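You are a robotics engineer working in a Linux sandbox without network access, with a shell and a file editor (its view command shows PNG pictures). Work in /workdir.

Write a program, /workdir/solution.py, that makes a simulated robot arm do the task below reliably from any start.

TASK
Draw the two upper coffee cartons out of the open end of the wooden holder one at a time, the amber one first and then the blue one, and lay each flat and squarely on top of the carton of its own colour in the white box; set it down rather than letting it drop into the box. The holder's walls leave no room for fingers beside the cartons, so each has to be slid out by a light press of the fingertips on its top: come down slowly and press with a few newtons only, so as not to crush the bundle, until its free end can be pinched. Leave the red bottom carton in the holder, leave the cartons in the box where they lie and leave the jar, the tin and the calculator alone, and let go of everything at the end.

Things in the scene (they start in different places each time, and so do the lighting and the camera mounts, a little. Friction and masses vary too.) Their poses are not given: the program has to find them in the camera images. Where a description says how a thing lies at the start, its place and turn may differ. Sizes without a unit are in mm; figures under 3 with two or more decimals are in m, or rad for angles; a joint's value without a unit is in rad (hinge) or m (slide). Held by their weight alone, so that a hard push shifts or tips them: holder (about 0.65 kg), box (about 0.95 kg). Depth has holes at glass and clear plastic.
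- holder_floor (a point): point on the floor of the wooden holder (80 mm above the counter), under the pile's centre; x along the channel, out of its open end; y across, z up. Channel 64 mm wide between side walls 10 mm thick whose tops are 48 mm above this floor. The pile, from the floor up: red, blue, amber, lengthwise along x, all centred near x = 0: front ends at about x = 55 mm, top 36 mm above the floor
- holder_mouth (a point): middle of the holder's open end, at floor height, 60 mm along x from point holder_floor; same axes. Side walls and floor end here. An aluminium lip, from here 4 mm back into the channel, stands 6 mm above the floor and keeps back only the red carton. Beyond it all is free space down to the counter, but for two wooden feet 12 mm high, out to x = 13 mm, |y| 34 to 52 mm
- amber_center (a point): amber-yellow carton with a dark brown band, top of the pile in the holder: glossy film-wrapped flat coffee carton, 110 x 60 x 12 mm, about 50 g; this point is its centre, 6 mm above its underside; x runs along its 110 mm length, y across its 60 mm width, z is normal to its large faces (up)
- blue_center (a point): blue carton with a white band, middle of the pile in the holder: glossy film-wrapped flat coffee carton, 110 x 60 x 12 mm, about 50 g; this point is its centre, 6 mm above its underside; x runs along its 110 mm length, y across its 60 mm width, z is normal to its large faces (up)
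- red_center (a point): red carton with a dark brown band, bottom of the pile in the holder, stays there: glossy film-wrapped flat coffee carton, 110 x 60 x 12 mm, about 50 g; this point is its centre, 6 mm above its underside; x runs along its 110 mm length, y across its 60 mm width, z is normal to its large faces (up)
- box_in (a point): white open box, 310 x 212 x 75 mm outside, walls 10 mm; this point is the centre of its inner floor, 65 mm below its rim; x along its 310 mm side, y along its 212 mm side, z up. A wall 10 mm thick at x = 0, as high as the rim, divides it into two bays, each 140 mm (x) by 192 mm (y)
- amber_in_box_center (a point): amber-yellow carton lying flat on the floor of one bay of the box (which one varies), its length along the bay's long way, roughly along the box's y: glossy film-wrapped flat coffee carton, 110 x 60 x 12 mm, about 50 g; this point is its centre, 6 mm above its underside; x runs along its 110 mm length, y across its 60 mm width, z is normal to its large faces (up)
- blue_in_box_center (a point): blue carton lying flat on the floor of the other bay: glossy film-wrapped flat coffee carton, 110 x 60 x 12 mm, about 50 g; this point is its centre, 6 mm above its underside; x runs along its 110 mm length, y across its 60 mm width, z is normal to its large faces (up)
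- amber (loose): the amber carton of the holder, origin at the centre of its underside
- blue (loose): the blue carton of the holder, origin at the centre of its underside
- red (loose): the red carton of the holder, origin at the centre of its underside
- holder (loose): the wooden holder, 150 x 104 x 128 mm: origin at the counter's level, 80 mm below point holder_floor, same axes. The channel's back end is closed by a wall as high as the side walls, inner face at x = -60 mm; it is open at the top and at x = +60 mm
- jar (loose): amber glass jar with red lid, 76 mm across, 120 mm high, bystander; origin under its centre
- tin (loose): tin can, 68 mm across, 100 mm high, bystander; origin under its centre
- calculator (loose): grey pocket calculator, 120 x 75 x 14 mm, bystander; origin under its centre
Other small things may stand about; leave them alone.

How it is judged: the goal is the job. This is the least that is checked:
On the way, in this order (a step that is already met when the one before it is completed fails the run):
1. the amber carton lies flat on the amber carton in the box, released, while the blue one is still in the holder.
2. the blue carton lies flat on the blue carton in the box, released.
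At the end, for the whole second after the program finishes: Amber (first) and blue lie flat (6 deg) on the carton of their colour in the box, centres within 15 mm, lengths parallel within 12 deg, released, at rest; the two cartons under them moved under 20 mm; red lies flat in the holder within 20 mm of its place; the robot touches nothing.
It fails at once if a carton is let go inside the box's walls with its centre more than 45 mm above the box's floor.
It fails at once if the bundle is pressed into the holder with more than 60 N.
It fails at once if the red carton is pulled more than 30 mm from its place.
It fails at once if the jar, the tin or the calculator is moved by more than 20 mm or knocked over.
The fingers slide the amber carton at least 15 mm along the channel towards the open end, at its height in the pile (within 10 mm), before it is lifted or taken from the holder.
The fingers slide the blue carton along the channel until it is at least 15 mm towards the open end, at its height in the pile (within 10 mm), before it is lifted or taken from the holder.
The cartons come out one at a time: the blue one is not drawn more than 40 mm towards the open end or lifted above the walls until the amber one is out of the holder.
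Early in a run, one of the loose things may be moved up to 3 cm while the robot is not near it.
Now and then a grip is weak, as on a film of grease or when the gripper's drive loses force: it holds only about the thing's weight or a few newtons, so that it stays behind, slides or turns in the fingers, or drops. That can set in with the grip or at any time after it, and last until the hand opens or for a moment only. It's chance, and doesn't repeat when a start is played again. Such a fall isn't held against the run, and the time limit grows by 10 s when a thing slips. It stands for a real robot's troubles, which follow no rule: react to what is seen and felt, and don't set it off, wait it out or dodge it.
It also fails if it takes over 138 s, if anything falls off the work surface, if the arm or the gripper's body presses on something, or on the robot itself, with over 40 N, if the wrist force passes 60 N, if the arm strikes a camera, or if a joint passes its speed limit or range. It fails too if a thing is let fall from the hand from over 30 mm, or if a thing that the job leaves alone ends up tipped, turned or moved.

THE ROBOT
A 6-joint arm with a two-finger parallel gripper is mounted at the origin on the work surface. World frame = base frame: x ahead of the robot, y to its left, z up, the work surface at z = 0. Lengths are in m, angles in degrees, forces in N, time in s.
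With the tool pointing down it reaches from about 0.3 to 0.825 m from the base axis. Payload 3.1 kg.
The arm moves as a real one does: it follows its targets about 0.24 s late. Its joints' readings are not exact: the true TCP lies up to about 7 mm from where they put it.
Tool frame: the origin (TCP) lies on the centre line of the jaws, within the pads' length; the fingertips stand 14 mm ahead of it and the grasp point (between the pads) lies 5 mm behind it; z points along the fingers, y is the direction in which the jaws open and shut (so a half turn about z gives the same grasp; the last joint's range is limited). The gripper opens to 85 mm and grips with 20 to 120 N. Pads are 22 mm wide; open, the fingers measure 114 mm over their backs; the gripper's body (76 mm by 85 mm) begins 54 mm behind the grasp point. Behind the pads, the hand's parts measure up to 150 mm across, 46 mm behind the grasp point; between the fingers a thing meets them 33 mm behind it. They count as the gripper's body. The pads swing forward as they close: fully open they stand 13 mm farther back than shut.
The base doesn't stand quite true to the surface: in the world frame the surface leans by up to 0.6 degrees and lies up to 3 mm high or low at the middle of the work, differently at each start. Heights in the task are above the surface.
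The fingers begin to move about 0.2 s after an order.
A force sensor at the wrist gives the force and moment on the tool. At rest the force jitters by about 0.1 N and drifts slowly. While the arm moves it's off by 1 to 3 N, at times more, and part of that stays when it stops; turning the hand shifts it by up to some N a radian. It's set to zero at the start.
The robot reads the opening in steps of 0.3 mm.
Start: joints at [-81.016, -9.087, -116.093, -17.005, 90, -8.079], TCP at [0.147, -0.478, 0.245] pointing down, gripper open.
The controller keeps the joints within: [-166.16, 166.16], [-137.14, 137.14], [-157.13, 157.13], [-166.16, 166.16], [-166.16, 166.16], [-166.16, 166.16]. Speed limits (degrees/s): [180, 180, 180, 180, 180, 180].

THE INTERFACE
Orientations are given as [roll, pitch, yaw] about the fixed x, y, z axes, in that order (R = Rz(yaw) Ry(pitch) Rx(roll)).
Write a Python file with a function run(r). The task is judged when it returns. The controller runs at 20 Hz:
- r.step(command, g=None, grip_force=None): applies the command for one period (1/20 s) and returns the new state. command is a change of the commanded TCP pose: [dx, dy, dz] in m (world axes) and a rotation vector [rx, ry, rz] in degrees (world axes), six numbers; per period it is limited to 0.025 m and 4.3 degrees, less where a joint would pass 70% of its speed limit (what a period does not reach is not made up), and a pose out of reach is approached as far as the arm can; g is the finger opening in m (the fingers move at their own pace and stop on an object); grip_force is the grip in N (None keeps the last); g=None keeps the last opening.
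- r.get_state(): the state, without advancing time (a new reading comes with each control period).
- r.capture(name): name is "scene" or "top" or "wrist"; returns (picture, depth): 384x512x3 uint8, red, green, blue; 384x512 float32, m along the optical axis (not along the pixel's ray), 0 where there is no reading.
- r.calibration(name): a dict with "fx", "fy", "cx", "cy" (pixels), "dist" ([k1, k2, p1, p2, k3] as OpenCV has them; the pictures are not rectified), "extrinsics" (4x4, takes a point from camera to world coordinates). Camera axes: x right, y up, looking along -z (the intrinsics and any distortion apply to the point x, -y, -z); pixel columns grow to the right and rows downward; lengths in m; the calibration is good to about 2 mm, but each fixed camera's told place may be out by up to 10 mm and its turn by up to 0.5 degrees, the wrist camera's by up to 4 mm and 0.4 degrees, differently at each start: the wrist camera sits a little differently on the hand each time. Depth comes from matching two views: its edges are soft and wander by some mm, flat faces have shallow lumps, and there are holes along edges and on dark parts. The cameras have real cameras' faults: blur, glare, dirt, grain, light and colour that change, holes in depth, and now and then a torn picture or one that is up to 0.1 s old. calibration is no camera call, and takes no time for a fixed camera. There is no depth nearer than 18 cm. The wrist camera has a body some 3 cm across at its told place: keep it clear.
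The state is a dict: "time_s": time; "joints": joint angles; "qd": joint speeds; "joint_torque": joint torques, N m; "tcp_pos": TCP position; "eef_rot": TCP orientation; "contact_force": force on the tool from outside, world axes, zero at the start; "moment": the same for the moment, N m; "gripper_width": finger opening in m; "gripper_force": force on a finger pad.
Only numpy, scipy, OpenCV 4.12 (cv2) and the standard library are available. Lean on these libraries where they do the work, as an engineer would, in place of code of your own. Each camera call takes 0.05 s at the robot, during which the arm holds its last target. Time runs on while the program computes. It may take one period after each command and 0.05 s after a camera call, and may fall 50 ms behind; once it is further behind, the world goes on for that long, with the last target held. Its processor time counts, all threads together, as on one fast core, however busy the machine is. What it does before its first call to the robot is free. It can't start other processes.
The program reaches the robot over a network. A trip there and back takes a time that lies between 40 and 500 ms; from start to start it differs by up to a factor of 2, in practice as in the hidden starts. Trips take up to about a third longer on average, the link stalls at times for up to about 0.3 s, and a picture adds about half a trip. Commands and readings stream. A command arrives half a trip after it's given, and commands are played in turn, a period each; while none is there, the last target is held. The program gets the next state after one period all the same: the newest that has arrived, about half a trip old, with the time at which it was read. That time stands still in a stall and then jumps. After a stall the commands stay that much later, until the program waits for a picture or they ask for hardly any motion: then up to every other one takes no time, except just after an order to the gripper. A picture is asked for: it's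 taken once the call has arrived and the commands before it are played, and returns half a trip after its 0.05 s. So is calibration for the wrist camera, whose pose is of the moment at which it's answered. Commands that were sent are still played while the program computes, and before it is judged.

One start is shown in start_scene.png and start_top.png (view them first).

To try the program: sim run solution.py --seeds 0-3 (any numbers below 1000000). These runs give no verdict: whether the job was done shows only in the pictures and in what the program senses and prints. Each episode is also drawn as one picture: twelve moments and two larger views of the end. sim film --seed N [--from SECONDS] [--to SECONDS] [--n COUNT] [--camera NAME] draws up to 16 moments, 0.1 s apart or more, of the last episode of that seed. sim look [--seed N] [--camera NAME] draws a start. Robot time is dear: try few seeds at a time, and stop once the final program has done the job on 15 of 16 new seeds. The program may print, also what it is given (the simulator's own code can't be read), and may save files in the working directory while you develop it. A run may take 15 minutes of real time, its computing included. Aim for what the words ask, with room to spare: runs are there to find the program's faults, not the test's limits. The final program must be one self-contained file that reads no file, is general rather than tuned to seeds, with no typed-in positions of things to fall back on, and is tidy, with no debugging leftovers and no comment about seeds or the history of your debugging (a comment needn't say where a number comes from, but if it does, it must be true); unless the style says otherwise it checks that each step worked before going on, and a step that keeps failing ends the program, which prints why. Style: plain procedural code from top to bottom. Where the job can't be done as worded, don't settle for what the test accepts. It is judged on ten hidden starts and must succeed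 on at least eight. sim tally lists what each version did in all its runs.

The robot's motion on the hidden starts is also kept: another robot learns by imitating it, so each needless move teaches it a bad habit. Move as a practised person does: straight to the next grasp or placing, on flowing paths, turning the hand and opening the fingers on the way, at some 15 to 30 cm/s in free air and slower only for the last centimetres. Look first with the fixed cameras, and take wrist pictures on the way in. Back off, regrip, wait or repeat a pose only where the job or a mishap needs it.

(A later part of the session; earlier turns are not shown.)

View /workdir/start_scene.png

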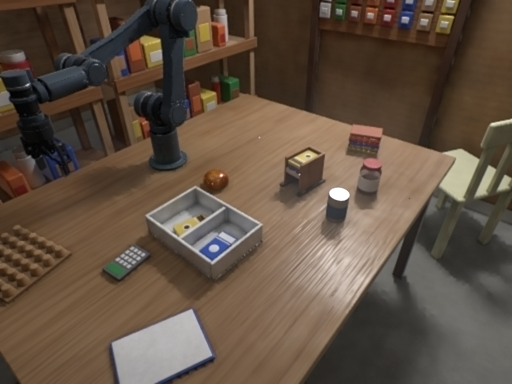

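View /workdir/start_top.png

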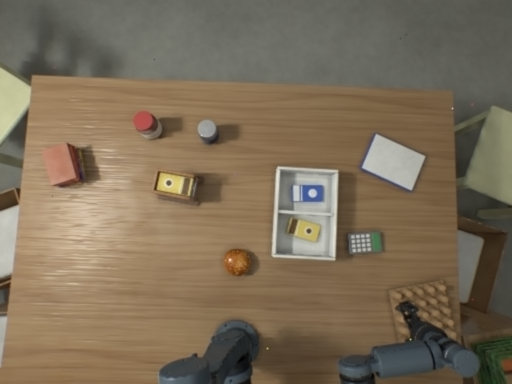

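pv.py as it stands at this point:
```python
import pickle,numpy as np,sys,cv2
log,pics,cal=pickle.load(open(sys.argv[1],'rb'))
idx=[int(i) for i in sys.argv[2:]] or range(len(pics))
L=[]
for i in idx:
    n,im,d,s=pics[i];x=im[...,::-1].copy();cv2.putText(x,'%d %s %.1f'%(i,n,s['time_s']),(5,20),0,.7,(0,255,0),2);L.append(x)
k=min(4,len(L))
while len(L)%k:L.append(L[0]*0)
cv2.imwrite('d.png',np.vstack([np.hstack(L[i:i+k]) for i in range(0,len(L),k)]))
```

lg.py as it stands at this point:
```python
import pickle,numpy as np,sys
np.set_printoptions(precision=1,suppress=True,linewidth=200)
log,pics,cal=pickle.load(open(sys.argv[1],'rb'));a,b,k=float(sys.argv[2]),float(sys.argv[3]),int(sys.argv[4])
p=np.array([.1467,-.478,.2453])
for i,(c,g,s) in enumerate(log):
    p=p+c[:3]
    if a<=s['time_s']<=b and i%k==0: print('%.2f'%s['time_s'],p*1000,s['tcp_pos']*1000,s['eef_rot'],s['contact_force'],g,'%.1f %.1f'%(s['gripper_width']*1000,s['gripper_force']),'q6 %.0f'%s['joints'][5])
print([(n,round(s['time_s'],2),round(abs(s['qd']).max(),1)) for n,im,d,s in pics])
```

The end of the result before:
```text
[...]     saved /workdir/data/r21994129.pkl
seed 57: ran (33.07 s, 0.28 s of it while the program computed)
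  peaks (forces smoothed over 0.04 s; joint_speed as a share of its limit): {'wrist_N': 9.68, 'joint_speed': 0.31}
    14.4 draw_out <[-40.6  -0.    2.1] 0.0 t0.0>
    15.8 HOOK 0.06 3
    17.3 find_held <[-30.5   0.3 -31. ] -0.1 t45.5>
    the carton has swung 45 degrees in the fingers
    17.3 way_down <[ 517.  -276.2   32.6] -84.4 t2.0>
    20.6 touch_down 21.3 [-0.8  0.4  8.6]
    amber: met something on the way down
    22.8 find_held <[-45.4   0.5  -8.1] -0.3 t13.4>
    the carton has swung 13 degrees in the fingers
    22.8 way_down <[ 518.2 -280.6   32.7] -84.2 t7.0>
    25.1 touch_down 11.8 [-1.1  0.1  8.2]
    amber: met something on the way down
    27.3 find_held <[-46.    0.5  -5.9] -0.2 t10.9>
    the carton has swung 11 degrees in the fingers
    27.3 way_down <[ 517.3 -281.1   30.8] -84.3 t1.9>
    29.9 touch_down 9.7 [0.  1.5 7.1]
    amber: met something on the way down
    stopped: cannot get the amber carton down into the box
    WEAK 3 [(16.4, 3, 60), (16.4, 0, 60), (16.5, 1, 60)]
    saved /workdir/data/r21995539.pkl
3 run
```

```bash
cd /workdir; python3 pv.py data/r21988300.pkl 2 7 9 11; cp d.png s.png; python3 pv.py data/r21994129.pkl 5 6; cp d.png t.png; python3 pv.py data/r21995539.pkl 5 6 7;python3 lg.py data/r21995539.pkl 18.5 21.5 2
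```

View /workdir/s.png

View /workdir/t.png

View /workdir/d.png

```text
18.57 [ 515.9 -242.3   98. ] [ 517.6 -239.4  140.2] [-179.    -0.2   95.8] [4.3 1.1 0.3] 0.045 58.4 46.1 q6 -128
18.68 [ 516.  -244.5   95. ] [ 517.1 -239.6  127.8] [-178.6   -0.1   95.8] [3.9 0.1 0.6] 0.045 58.4 46.1 q6 -127
18.77 [ 516.2 -247.2   92.2] [ 516.6 -240.1  118.6] [-178.4   -0.1   95.7] [ 3.2  0.1 -0. ] 0.045 58.4 46.1 q6 -127
18.88 [ 516.4 -250.1   89.4] [ 516.4 -240.5  110.7] [-178.2   -0.1   95.7] [ 3.3  0.7 -1.1] 0.045 58.4 46.1 q6 -127
18.97 [ 516.5 -252.7   86.4] [ 516.3 -240.7  105.7] [-178.1   -0.    95.7] [ 3.   1.2 -0.3] 0.045 58.4 46.1 q6 -127
19.07 [ 516.7 -255.3   83.4] [ 516.6 -241.   101.3] [-178.1   -0.    95.7] [ 2.7  0.8 -0.2] 0.045 58.4 46.1 q6 -127
19.17 [ 516.8 -257.7   80.2] [ 517.1 -241.6   97.7] [-178.1   -0.    95.7] [3.8 0.5 0. ] 0.045 58.4 46.1 q6 -127
19.24 [ 516.9 -260.    76.9] [ 517.3 -242.6   95.1] [-178.1   -0.1   95.7] [3.1 1.5 0.9] 0.045 58.4 46.1 q6 -127
19.38 [ 517.  -262.2   73.6] [ 516.  -246.5   89.8] [-177.9   -0.1   95.7] [2.5 0.7 0.3] 0.045 58.4 46.1 q6 -128
19.48 [ 517.1 -264.2   70.1] [ 515.  -249.2   85.9] [-177.8   -0.2   95.6] [3.5 0.4 0.9] 0.045 58.4 46.3 q6 -128
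19.57 [ 517.2 -266.1   66.6] [ 515.4 -251.9   83.7] [-177.9   -0.2   95.6] [2.4 1.9 3.1] 0.045 58.4 46.4 q6 -128
19.64 [ 517.2 -267.9   63. ] [ 516.2 -254.4   82.4] [-178.    -0.1   95.7] [1.5 2.3 5.2] 0.045 58.4 46.5 q6 -128
19.77 [ 517.2 -269.4   59.3] [ 517.1 -258.1   79.5] [-178.1   -0.    95.8] [2.7 1.3 6.8] 0.045 58.4 47.0 q6 -129
19.87 [ 517.2 -270.9   55.6] [ 517.4 -260.9   76.7] [-178.2    0.    96. ] [ 1.8 -0.2  7.5] 0.045 58.4 47.5 q6 -129
19.97 [ 517.2 -272.1   51.8] [ 517.6 -263.4   73.7] [-178.2    0.1   95.9] [3.6 1.1 8. ] 0.045 58.4 47.9 q6 -129
20.05 [ 517.2 -273.3   48. ] [ 517.8 -265.2   70.9] [-178.2    0.1   95.9] [3.5 1.3 8. ] 0.045 58.4 48.4 q6 -130
20.17 [ 517.2 -274.2   44.2] [ 517.9 -266.9   66.6] [-178.2    0.1   96. ] [2.6 1.3 7.7] 0.045 58.4 49.0 q6 -130
20.27 [ 517.1 -274.9   41.2] [ 518.  -268.3   62.9] [-178.2    0.1   96. ] [2.6 1.8 8. ] 0.045 58.4 49.6 q6 -130
20.37 [ 517.1 -275.2   39.6] [ 518.1 -269.8   59.3] [-178.2    0.1   96. ] [2.3 1.9 9.3] 0.045 58.4 50.3 q6 -130
20.47 [ 517.1 -275.3   39.2] [ 518.3 -271.3   55.8] [-178.2    0.1   96. ] [2.1 2.5 9. ] 0.045 58.4 50.9 q6 -130
20.56 [ 517.1 -275.3   53.9] [ 518.3 -272.5   52.4] [-178.2    0.1   96. ] [2.4 1.3 8.1] 0.045 58.4 51.3 q6 -130
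20.65 [ 518.3 -272.5   52.5] [ 518.4 -273.7   49.2] [-178.3    0.1   96. ] [2.3 1.5 8.7] 0.045 58.7 51.7 q6 -130
20.77 [ 518.3 -272.5   54.9] [ 518.3 -274.7   45.5] [-178.3    0.1   95.9] [4.  1.1 9. ] 0.045 58.7 52.1 q6 -130
20.86 [ 518.3 -272.5   62.4] [ 518.3 -275.2   43.5] [-178.3    0.1   95.9] [3.7 1.  8.3] 0.045 58.7 52.2 q6 -130
20.96 [ 518.3 -272.5   75. ] [ 518.3 -275.6   42.6] [-178.3    0.1   95.9] [2.5 1.7 7.9] 0.045 58.7 52.1 q6 -130
21.07 [ 518.3 -272.5   89.9] [ 517.8 -275.2   44.2] [-178.1   -0.    95.9] [4.6 1.  4.4] 0.045 58.4 51.7 q6 -130
21.17 [ 518.3 -272.5  104.9] [ 516.1 -274.6   45.6] [-177.8   -0.2   95.8] [3.1 0.1 0.2] 0.045 58.4 51.2 q6 -130
21.27 [ 518.3 -272.5  119.9] [ 515.5 -274.2   49.7] [-177.7   -0.2   95.6] [ 3.5  0.6 -0.3] 0.045 58.4 51.1 q6 -130
21.38 [ 518.3 -272.5  134.9] [ 516.5 -273.9   57.9] [-177.8   -0.1   95.6] [ 2.6  1.1 -0.4] 0.045 58.4 51.1 q6 -130
21.44 [ 518.3 -272.5  149.9] [ 517.1 -273.6   65.2] [-177.9   -0.1   95.6] [ 1.3  0.8 -0.6] 0.045 58.4 51.1 q6 -130
[('wrist', 0.72, np.float64(0.1)), ('top', 1.24, np.float64(0.2)), ('wrist', 3.67, np.float64(0.6)), ('wrist', 6.14, np.float64(0.6)), ('wrist', 13.67, np.float64(0.2)), ('wrist', 17.21, np.float64(0.9)), ('wrist', 22.68, np.float64(0.4)), ('wrist', 27.29, np.float64(0.8))]
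```

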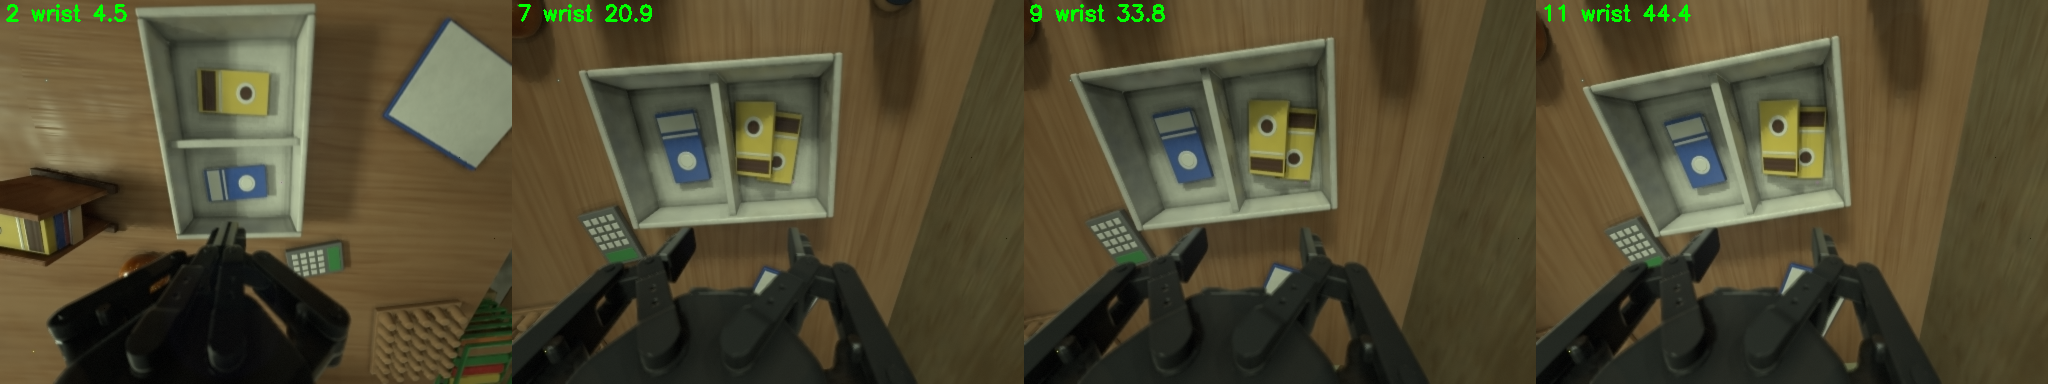

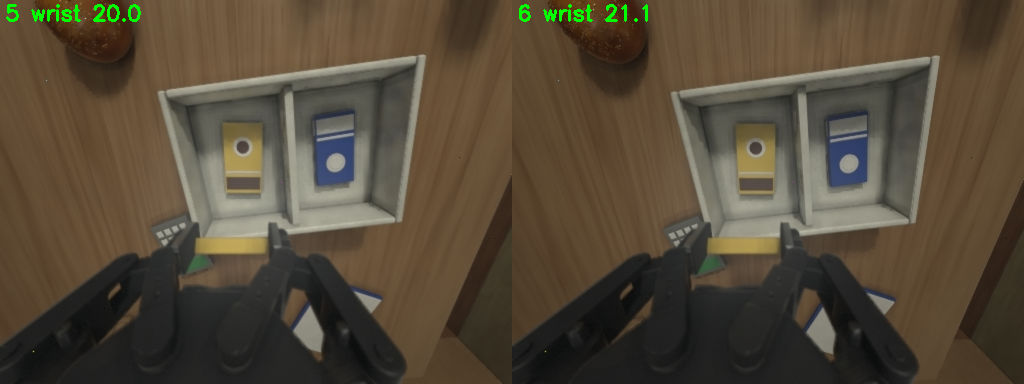

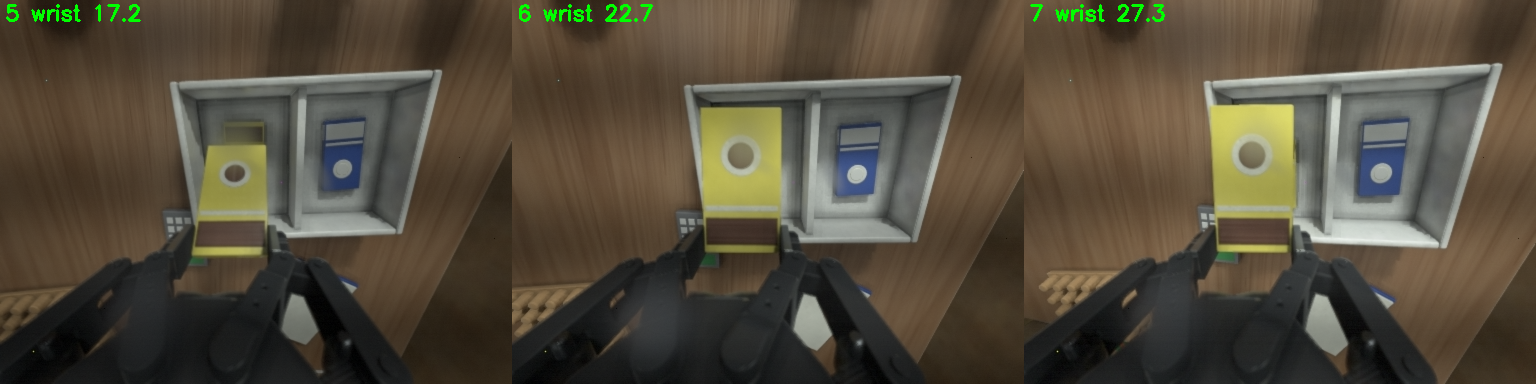

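```bash
cd /workdir && cat -n solution.py | sed -n 1,420p
```

```bash
cd /workdir && cat -n solution.py | sed -n 420,900p
```

```bash
cd /workdir && cat hook.py harness.py ed.py lg.py pv.py rp.py; sim tally
```

```text
     1	"""Slide the two upper coffee cartons out of the holder and lay each on its twin in the box.
     2	
     3	The top camera finds the holder and the box; the wrist camera refines each pose on the way in.
     4	A carton is stroked out with the shut fingertips, pinched across its free end, drawn out and set
     5	down by touch. If it slips, it is looked for and taken again from wherever it lies.
     6	
     7	Poses are 4x4 matrices in the world frame. A carton's frame sits at the centre of its top face,
     8	x along its length. The holder's sits over the pile's centre, level with the tops of the walls,
     9	x out of the open end. The hand's sits at the TCP, z up along the fingers, y along the jaws'
    10	travel, x away from the wrist camera.
    11	"""
    12	from itertools import product
    13	from types import SimpleNamespace
    14	
    15	import cv2
    16	import numpy as np
    17	from scipy.ndimage import convolve1d
    18	from scipy.optimize import least_squares
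    19	from scipy.spatial.transform import Rotation
    20	
    21	MM = 0.001
    22	DT = 0.05
    23	UP = np.array([0.0, 0.0, 1.0])
    24	
    25	# The things
    26	THICK = 12 * MM
    27	HOLDER_TOP = 128 * MM
    28	PILE_DEPTH = {'amber': 12 * MM, 'blue': 24 * MM}   # top face below the tops of the holder's walls
    29	BOX_RIM = 75 * MM
    30	BOX_FLOOR = 10 * MM
    31	WHITE = (215, 215, 205)
    32	INKS = {'amber': ((215, 205, 70), (85, 60, 50)), 'blue': ((65, 100, 170), WHITE)}   # RGB of face and band
    33	CELL = 2 * MM   # raster for matching a carton's print
    34	
    35	# The arm
    36	START = [0.1467, -0.478, 0.2453, -252.94, 0, 0]   # the hand's start pose: x, y, z, yaw, pitch, roll
    37	TOOL_IN_HAND = np.diag([-1.0, 1, -1, 1])
    38	FAST, BRISK, NEAR, SLIDE, CREEP = 0.28, 0.15, 0.06, 0.03, 0.003   # m/s
    39	TURN_RATE = 70.0    # degrees/s
    40	STIFFNESS = 4000.0  # N/m of the arm against a rigid thing
    41	SHUT, SQUEEZE, RELEASE, WIDE = 0.0, 45 * MM, 69 * MM, 78 * MM   # finger openings
    42	TIP_SHUT, TIP_HOLDING = 14 * MM, 8.4 * MM   # fingertips ahead of the TCP
    43	GRIP_FORCE = 40.0
    44	PRESS_FORCE = 4.0
    45	
    46	# The job
    47	SLIDE_TO = {'amber': 38 * MM, 'blue': 44 * MM}   # amber stops short of 40 mm in case it drags blue along
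    48	PINCHABLE = 27 * MM    # least distance out at which the pads get a good hold
    49	PINCH_AT = 79 * MM     # the knuckles just clear the ends of the holder's walls here
    50	PINCH_DEPTH = 8.5 * MM   # fingertips below the carton's top, so that they spare the one underneath
    51	SEEN_HIGH = 2 * MM     # a carton's top is felt about this much lower than it is seen
    52	CARRY_HEIGHT = 0.185   # clears the box even with a carton hanging from the pads
    53	
    54	
    55	class Failure(Exception):
    56	    """A step that cannot be completed."""
    57	
    58	
    59	# ---------------------------------------------------------------- geometry
    60	
    61	def frame(pos=(0, 0, 0), yaw=0.0, pitch=0.0, roll=0.0):
    62	    T = np.eye(4)
    63	    T[:3, :3] = Rotation.from_euler('xyz', [roll, pitch, yaw], degrees=True).as_matrix()
    64	    T[:3, 3] = pos
    65	    return T
    66	
    67	
    68	def apply(T, points):
    69	    return np.asarray(points, float) @ T[:3, :3].T + T[:3, 3]
    70	
    71	
    72	def relative(base, T):
    73	    return np.linalg.inv(base) @ T
    74	
    75	
    76	def yaw_of(T):
    77	    return np.degrees(np.arctan2(T[1, 0], T[0, 0]))
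    78	
    79	
    80	def tilt_of(T):
    81	    return np.degrees(np.arccos(np.clip(T[2, 2], -1, 1)))
    82	
    83	
    84	def level(T, height=None):
    85	    """T set upright, at its own height or at the given one."""
    86	    return frame([*T[:2, 3], T[2, 3] if height is None else height], yaw_of(T))
    87	
    88	
    89	def raised(T, rise):
    90	    return frame(rise * UP) @ T
    91	
    92	
    93	def wrap(angle, period=360.0):
    94	    return (angle + period / 2) % period - period / 2
    95	
    96	
    97	def grid(xs, ys, z=0):
    98	    """The points of a level grid given in mm."""
    99	    return np.array(list(product(xs, ys, [z]))) * MM
   100	
   101	
   102	# ---------------------------------------------------------------- pictures
   103	
   104	def make_view(picture, depth, calib, camera):
   105	    """A picture with its camera model; `camera` is the camera's pose in the robot's convention."""
   106	    K = np.array([[calib['fx'], 0, calib['cx']], [0, calib['fy'], calib['cy']], [0, 0, 1]])
   107	    return SimpleNamespace(rgb=cv2.GaussianBlur(picture.astype(np.float32), (0, 0), 0.6), depth=depth, K=K,
   108	                           dist=np.asarray(calib['dist'], float), pose=camera @ np.diag([1.0, -1, -1, 1]))
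   109	
   110	
   111	def project(view, points):
   112	    local = apply(np.linalg.inv(view.pose), points.reshape(-1, 3))
   113	    pixels = cv2.projectPoints(local, np.zeros(3), np.zeros(3), view.K, view.dist)[0]
   114	    return pixels.reshape(points.shape[:-1] + (2,)).astype(np.float32)
   115	
   116	
   117	def point_cloud(view, stride=1):
   118	    """World points of the pixels that have depth, in row order."""
   119	    v, u = stride * np.array(np.nonzero(view.depth[::stride, ::stride] > 0))
   120	    rays = cv2.undistortPoints(np.stack([u, v], -1)[:, None].astype(np.float32), view.K, view.dist)[:, 0]
   121	    return apply(view.pose, np.c_[rays, np.ones(len(u))] * view.depth[v, u, None])
   122	
   123	
   124	def height_map(points, T, half, cell):
   125	    """The highest point in each cell of a square raster about T, with small holes closed."""
   126	    n = round(half / cell)
   127	    local = apply(np.linalg.inv(T), points)
   128	    index = np.round(local[:, :2] / cell).astype(int) + n
   129	    inside = ((index >= 0) & (index <= 2 * n)).all(1)
   130	    raster = np.full((2 * n + 1, 2 * n + 1), -1.0, np.float32)
   131	    np.maximum.at(raster, (index[inside, 1], index[inside, 0]), local[inside, 2].astype(np.float32))
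   132	    return np.maximum(np.where(raster > -1, raster, cv2.dilate(raster, np.ones((3, 3)))), 0)
   133	
   134	
   135	def rectify(view, T, half, cell):
   136	    """The picture as it falls on the plane of T: a square raster with x along its columns."""
   137	    n = round(half / cell)
   138	    corners = np.array([[-n, -n], [n, -n], [n, n], [-n, n]], np.float32)
   139	    warp = cv2.getPerspectiveTransform(corners + n, project(view, apply(T, np.c_[corners * cell, np.zeros(4)])))
   140	    return cv2.warpPerspective(view.rgb, warp, (2 * n + 1, 2 * n + 1), flags=cv2.INTER_LINEAR | cv2.WARP_INVERSE_MAP)
   141	
   142	
   143	def chroma(rgb, colour):
   144	    """How much of a carton's colour each pixel has; white and wood come out near or below zero."""
   145	    r, g, b = rgb[..., 0], rgb[..., 1], rgb[..., 2]
   146	    excess = g - b - abs(r - g) if colour == 'amber' else np.minimum(b - g, (b - r) / 1.5)
   147	    return excess / (r + g + b + 60)
   148	
   149	
   150	def tint(rgb, colour):
   151	    """Chroma scaled from 0 for the background to 1 for a carton among the pixels, whatever the light."""
   152	    values = chroma(rgb, colour)
   153	    low, high = np.percentile(values, [60, 99.5])
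   154	    low = max(low, -0.01)
   155	    return np.clip((values - low) / max(high - low, 0.04) * 2.2 - 0.4, 0, 1).astype(np.float32)
   156	
   157	
   158	def best_match(raster, template, cell, yaws):
   159	    """Slide and turn a template over a raster: the score (1 for a full match) and the pose about its centre."""
   160	    template = (template - template.mean()) / (template.var() * template.size)
   161	    centre = (np.array(raster.shape[::-1]) - 1) / 2
   162	    matches = []
   163	    for yaw in yaws:
   164	        turned = cv2.warpAffine(raster, cv2.getRotationMatrix2D(tuple(centre), float(yaw), 1), raster.shape[::-1])
   165	        _, score, _, at = cv2.minMaxLoc(cv2.matchTemplate(turned, template, cv2.TM_CCORR))
   166	        matches.append((score, yaw, at))
   167	    score, yaw, at = max(matches)
   168	    return score, frame(yaw=yaw) @ frame([*(at + (np.array(template.shape[::-1]) - 1) / 2 - centre) * cell, 0])
   169	
   170	
   171	# ---------------------------------------------------------------- models (lengths in mm)
   172	
   173	def line(a, b, across, ink, n):
   174	    """Edge points as rows of (point, direction across the edge, change of colour that way)."""
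   175	    return np.c_[np.linspace(a, b, 2 * n + 1)[1::2] * MM, np.tile([*across, *ink], (n, 1))]
   176	
   177	
   178	def circle(x, radius, ink, n):
   179	    angle = np.arange(n) * 2 * np.pi / n
   180	    out = np.c_[np.cos(angle), np.sin(angle), np.zeros(n)]
   181	    return np.c_[(out * radius + [x, 0, 0]) * MM, out, np.tile(ink, (n, 1))]
   182	
   183	
   184	def rectangle(x0, x1, y, ink, n_along, n_across):
   185	    return np.vstack([line((x0, y, 0), (x1, y, 0), (0, 1, 0), ink, n_along),
   186	                      line((x0, -y, 0), (x1, -y, 0), (0, -1, 0), ink, n_along),
   187	                      line((x0, -y, 0), (x0, y, 0), (-1, 0, 0), ink, n_across),
   188	                      line((x1, -y, 0), (x1, y, 0), (1, 0, 0), ink, n_across)])
   189	
   190	
   191	def carton_edges(colour):
   192	    """The outline of a carton's face and the edges of its print."""
   193	    face, band = np.array(INKS[colour], float)
   194	    parts = [rectangle(-55, 55, 30, face.mean() - face, 16, 10), rectangle(27, 49, 28, face - band, 4, 10),
   195	             circle(-20, 15, face - WHITE, 20)]
   196	    if colour == 'amber':
   197	        parts.append(circle(-20, 9.6, WHITE - band, 16))
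   198	    return np.vstack(parts)
   199	
   200	
   201	def carton_template():
   202	    """Where a carton's face shows its own colour, with a margin round it."""
   203	    y, x = np.mgrid[-35.5:36, -60.5:61]
   204	    printed = ((abs(x - 38) < 11) | (abs(x - 20) < 2)) & (abs(y) < 28) | (np.hypot(x + 20, y) < 15)
   205	    face = (abs(x) < 55) & (abs(y) < 30) & ~printed
   206	    return cv2.resize(face.astype(np.float32), None, fx=MM / CELL, fy=MM / CELL, interpolation=cv2.INTER_AREA)
   207	
   208	
   209	def holder_edges():
   210	    """The tops of the holder's walls; wood on wood may change colour either way."""
   211	    any_ink = (0, 0, 0)
   212	    parts = [line((-68, -42, 0), (-68, 42, 0), (1, 0, 0), any_ink, 14),
   213	             line((-60, -32, 0), (-60, 32, 0), (1, 0, 0), any_ink, 14)]
   214	    for side in (-1, 1):
   215	        parts += [line((-68, 42 * side, 0), (60, 42 * side, 0), (0, 1, 0), any_ink, 18),
   216	                  line((-60, 32 * side, 0), (60, 32 * side, 0), (0, 1, 0), any_ink, 18),
   217	                  line((60, 33 * side, 0), (60, 41 * side, 0), (1, 0, 0), any_ink, 4)]
   218	    return np.vstack(parts)
   219	
   220	
   221	def box_edges():
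   222	    """The rim of the box and the top of its dividing wall."""
   223	    return np.vstack([rectangle(x0, x1, y, (0, 0, 0), n, 14) for x0, x1, y, n in
   224	                      ((-155, 155, 106, 20), (-145, -5, 96, 10), (5, 145, 96, 10))])
   225	
   226	
   227	def finger_edges():
   228	    """The dark outline of the open pads and of the palm against the counter, in the tool frame."""
   229	    wood = (1, 0.2, -0.6)
   230	    parts = []
   231	    for side in (-1, 1):
   232	        y = 43.2 * side
   233	        parts += [line((-9, y, 1), (7, y, 1), (0, -side, 0), wood, 10),
   234	                  line((-10.2, y, 0), (-10.2, y, -22), (0, -side, 0), wood, 10),
   235	                  line((8.5, y + side, 1), (8.5, y + 5 * side, 1), (1, 0, 0), wood, 4),
   236	                  line((8.5, 9 * side, -58), (8.5, 15 * side, -58), (1, 0, 0), wood, 6),
   237	                  line((7.8, 16 * side, -58), (5.5, 16 * side, -58), (0, side, 0), wood, 3)]
   238	    return np.vstack(parts)
   239	
   240	
   241	CARTON_TEMPLATE = carton_template()
   242	CARTON_EDGES = {colour: carton_edges(colour) for colour in INKS}
   243	HOLDER_EDGES = holder_edges()
   244	BOX_EDGES = box_edges()
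   245	FINGER_EDGES = finger_edges()
   246	CARTON_FACE = grid(range(-45, 21, 5), range(-20, 21, 5))
   247	CARTON_UNDERSIDE = grid(range(-50, 51, 10), range(-26, 27, 13), -12)
   248	# Points on the underside of the hand, opened to RELEASE: the fingers from tip to knuckle, the body and the camera.
   249	FINGERS = np.vstack([grid((-12, 0, 12), (-y, y), z) for y, z in
   250	                     ((36, -3), (43, -3), (48, 10), (53, 24), (58, 33), (62, 38), (65, 41), (67, 46))])
   251	HAND_UNDERSIDE = np.vstack([FINGERS, grid((-19, 19), (-46, -36, 36, 46), 34),
   252	                            grid(range(-38, 39, 19), range(-42, 43, 14), 57),
   253	                            grid((-104, -84, -64), range(-45, 46, 15), 108)])
   254	
   255	
   256	def fit_edges(view, T, edges, play, reaches):
   257	    """Refine the pose T of an edge model, searching `reaches` pixels across its edges in turn.
   258	    `play` is how far T may be off along and about its own axes (mm, degrees).
   259	    Returns the pose and the share of its edge points that were found in place."""
   260	    points, across, ink = edges[:, :3], edges[:, 3:6], edges[:, 6:]
   261	    signed = ink.any(axis=1)
   262	    ink = ink / np.maximum(np.linalg.norm(ink, axis=1, keepdims=True), 1e-9)
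   263	    probes = points + MM * np.array([0 * across, np.cross(across, UP), across])
   264	
   265	    def moved(p):
   266	        x, y, z, roll, pitch, yaw = p * play
   267	        return T @ frame(np.array([x, y, z]) * MM, yaw, pitch, roll)
   268	
   269	    p = np.zeros(6)
   270	    for reach in reaches:
   271	        at, along, outward = project(view, apply(moved(p), probes))
   272	        normal = (along - at)[:, ::-1] * [1, -1] / (np.linalg.norm(along - at, axis=1, keepdims=True) + 1e-9)
   273	        normal *= np.sign((normal * (outward - at)).sum(1))[:, None]
   274	        steps = np.arange(-reach - 0.75, reach + 1, 0.25)
   275	        pixels = (at[:, None] + steps[None, :, None] * normal[:, None]).astype(np.float32)
   276	        profile = cv2.remap(view.rgb, pixels, None, cv2.INTER_LINEAR, borderMode=cv2.BORDER_REPLICATE)
   277	        change, steps = profile[:, 6:] - profile[:, :-6], steps[3:-3]
   278	        strength = np.where(signed[:, None], (change * ink[:, None]).sum(2), np.linalg.norm(change, axis=2))
   279	        peak = np.argmax(strength * (1 - 0.4 * (steps / max(reach, 4)) ** 2), axis=1)
   280	        contrast, offset = strength[np.arange(len(peak)), peak], steps[peak]
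   281	        in_picture = ((at > 2) & (at < np.array(view.depth.shape[::-1]) - 3)).all(1)
   282	        seen = in_picture & (contrast > 4) & (abs(offset) < reach)
   283	        weight = seen * np.sqrt(np.clip(contrast, 0, 25) / 25)
   284	        nudged = np.array([apply(moved(p + 0.05 * axis), points) for axis in np.eye(6)])
   285	        slope = ((project(view, nudged) - at) * normal).sum(2).T / 0.05
   286	        design, wanted = np.vstack([weight[:, None] * slope, 0.5 * np.eye(6)]), np.r_[weight * offset, -0.5 * p]
   287	        change = least_squares(lambda d: design @ d - wanted, np.linalg.lstsq(design, wanted, rcond=None)[0],
   288	                               lambda d: design.copy(), loss='soft_l1', f_scale=reach / 8, ftol=1e-2, max_nfev=6).x
   289	        p = p + change
   290	    return moved(p), np.mean(seen & (abs(slope @ change - offset) < 1))
   291	
   292	
   293	# ---------------------------------------------------------------- finding things
   294	
   295	def counter_frame(points):
   296	    """The counter's plane, with its origin in the middle of the arm's workspace."""
   297	    middle = np.array([0.5, 0.0])
   298	    near = points[(abs(points[:, :2] - middle) < [0.3, 0.55]).all(1)][::7]
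   299	    design, plane = np.c_[near[:, :2] - middle, np.ones(len(near))], np.zeros(3)
   300	    for band in (30 * MM, 10 * MM, 5 * MM):
   301	        flat = abs(near[:, 2] - design @ plane) < band
   302	        plane = np.linalg.lstsq(design[flat], near[flat, 2], rcond=None)[0]
   303	    return frame([*middle, plane[2]], 0, -np.degrees(plane[0]), np.degrees(plane[1]))
   304	
   305	
   306	def match_box(heights, cell, yaws):
   307	    """The best match of the box's walls in a height map: its score and pose."""
   308	    y, x = np.mgrid[-120:121:cell / MM, -170:171:cell / MM]
   309	    rim = (abs(x) <= 155) & (abs(y) <= 106) & ((abs(x) >= 145) | (abs(y) >= 96) | (abs(x) <= 5))
   310	    walls = abs(heights - BOX_RIM) < 20 * MM
   311	    walls, rim = (cv2.GaussianBlur(mask.astype(np.float32), (0, 0), 1.2) for mask in (walls, rim))
   312	    return best_match(walls, rim, cell, yaws)
   313	
   314	
   315	def survey(view):
   316	    """Rough poses of the holder, the box and its bays from a top picture, or None."""
   317	    points = point_cloud(view)
   318	    points = points[(points[:, 2] > -0.05) & (points[:, 2] < 0.25)]
   319	    counter = counter_frame(points)
   320	    cell = 5 * MM
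   321	    heights = height_map(points, counter, 0.55, cell)
   322	
   323	    score, shift = match_box(heights, cell, range(-90, 90, 4))
   324	    box = level(counter @ shift)
   325	    bays = [box @ frame([side * 75 * MM, 0, BOX_FLOOR + THICK], 90) for side in (-1, 1)]
   326	    patches = [rectify(view, bay, 56 * MM, 2 * CELL) for bay in bays]
   327	    amber = [np.mean(chroma(patch, 'amber') - chroma(patch, 'blue')) for patch in patches]
   328	
   329	    blocks = []
   330	    count, labels = cv2.connectedComponents((abs(heights - 122 * MM) < 17 * MM).astype(np.uint8))
   331	    for label in range(1, count):
   332	        centre, size, angle = cv2.minAreaRect(np.argwhere(labels == label)[:, ::-1].astype(np.float32))
   333	        if 105 * MM < max(size) * cell < 160 * MM and 65 * MM < min(size) * cell < 105 * MM:
   334	            centre = (np.array(centre) - len(heights) // 2) * cell
   335	            blocks.append(level(counter @ frame([*centre, HOLDER_TOP], angle + 90 * (size[0] < size[1]))))
   336	    if score < 0.6 or abs(amber[0] - amber[1]) < 0.03 or not blocks:
   337	        return None
   338	    block = max(blocks, key=lambda T: chroma(rectify(view, T, 30 * MM, CELL), 'amber').mean())
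   339	    x, y, z = apply(np.linalg.inv(block), points).T
   340	    ends = [np.percentile(z[(abs(x - side * 58 * MM) < 12 * MM) & (abs(y) < 22 * MM)], 80) for side in (-1, 1)]
   341	    if abs(ends[0] - ends[1]) < 2.5 * MM:
   342	        return None
   343	    holder = block @ frame(yaw=0 if ends[0] > ends[1] else 180) @ frame([4 * MM, 0, 0])   # the open end is the lower
   344	    return SimpleNamespace(holder=holder, box=box, twins={}, pile_top=None,
   345	                           bays={'amber': bays[np.argmax(amber)], 'blue': bays[np.argmin(amber)]})
   346	
   347	
   348	def find_holder(view, guess):
   349	    """The holder's exact pose near `guess`, from the U of its walls, or None."""
   350	    points = point_cloud(view, 2)
   351	    counter = points[(np.linalg.norm(points[:, :2] - guess[:2, 3], axis=1) < 0.2) & (abs(points[:, 2]) < 0.02)]
   352	    if len(counter) < 100:
   353	        return None
   354	    base = level(guess, np.median(counter[:, 2]))
   355	    walls = np.clip((height_map(points, base, 0.13, 2.5 * MM) - HOLDER_TOP) / THICK + 1, 0, 1)
   356	    y, x = np.mgrid[-50:51:2.5, -75:76:2.5]
   357	    shape = (x > -68) & (x < 60) & (abs(y) < 42) & ((x < -60) | (abs(y) > 32))
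   358	    score, shift = best_match(walls, shape.astype(np.float32), 2.5 * MM, range(-21, 22, 3))
   359	    pose, share = fit_edges(view, raised(base @ shift, HOLDER_TOP), HOLDER_EDGES, (3, 3, 1, 0.2, 0.2, 2), (3, 2))
   360	    return level(pose) if score > 0.45 and share > 0.4 else None
   361	
   362	
   363	def find_box(view, guess, floor):
   364	    """The box's exact pose near `guess`, given the height of its floor; the guess stands if it is not clear."""
   365	    base = level(guess, floor - BOX_FLOOR)
   366	    score, shift = match_box(height_map(point_cloud(view, 2), base, 0.2, 5 * MM), 5 * MM, range(-6, 7, 2))
   367	    pose, share = fit_edges(view, raised(base @ shift, BOX_RIM), BOX_EDGES, (4, 4, 2, 0.2, 0.2, 2), (3, 2))
   368	    return level(pose, base[2, 3]) if score > 0.4 and share > 0.25 else base
   369	
   370	
   371	def match_carton(view, colour, guess, radius, yaws):
   372	    """The best match of a carton's print in the plane of `guess`: its score and pose."""
   373	    score, shift = best_match(tint(rectify(view, guess, 66 * MM + radius, CELL), colour), CARTON_TEMPLATE, CELL, yaws)
   374	    return score, guess @ shift
   375	
   376	
   377	def at_depth(view, pose):
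   378	    """Shift a carton along the line of sight to the depth read on its face, if there is any."""
   379	    face = apply(pose, CARTON_FACE)
   380	    read = cv2.remap(view.depth, project(view, face[None]), None, cv2.INTER_NEAREST)[0]
   381	    if np.mean(read > 0) < 0.7:
   382	        return pose
   383	    scale = np.median((read / apply(np.linalg.inv(view.pose), face)[:, 2])[read > 0])
   384	    return frame((pose[:3, 3] - view.pose[:3, 3]) * (scale - 1)) @ pose
   385	
   386	
   387	def find_carton(view, colour, guess, radius, turn, tilt=0.3):
   388	    """A carton's exact pose within `radius`, `turn` and `tilt` (degrees) of `guess`, or None.
   389	    Its print may lie either way round; the pose's x is kept on the side of the guess's."""
   390	    best, best_share = None, 0.6
   391	    for end in (0, 180):
   392	        score, pose = match_carton(view, colour, guess, radius, end + np.linspace(-turn, turn, 2 * round(turn / 5) + 1))
   393	        if score > 0.3:
   394	            reaches = (4, 2) if tilt < 1 else (5, 3, 2)
   395	            pose, share = fit_edges(view, at_depth(view, pose), CARTON_EDGES[colour], (20, 20, 3, tilt, tilt, 10), reaches)
   396	            if share > best_share:
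   397	                best, best_share = pose @ frame(yaw=end), share
   398	        if best_share > 0.8:
   399	            break
   400	    return best
   401	
   402	
   403	def find_twin(view, scene, colour):
   404	    """The carton that lies on the floor of this colour's bay, or None."""
   405	    return find_carton(view, colour, scene.bays[colour], 40 * MM, 90)
   406	
   407	
   408	def floor_height(view, scene, colour):
   409	    """The height of the box's floor as this picture has it."""
   410	    points = point_cloud(view, 2)
   411	    x, y, _ = abs(apply(np.linalg.inv(scene.box), points)).T
   412	    heights = points[(abs(x - 75 * MM) < 55 * MM) & (y < 85 * MM), 2]
   413	    floor = scene.twins[colour][2, 3] - THICK
   414	    for band in (12 * MM, 7 * MM, 5 * MM):
   415	        near = heights[abs(heights - floor) < band]
   416	        floor = np.median(near) if len(near) > 50 else floor
   417	    return floor
   418	
   419	
   420	def find_held(view, colour, hand, held):
```

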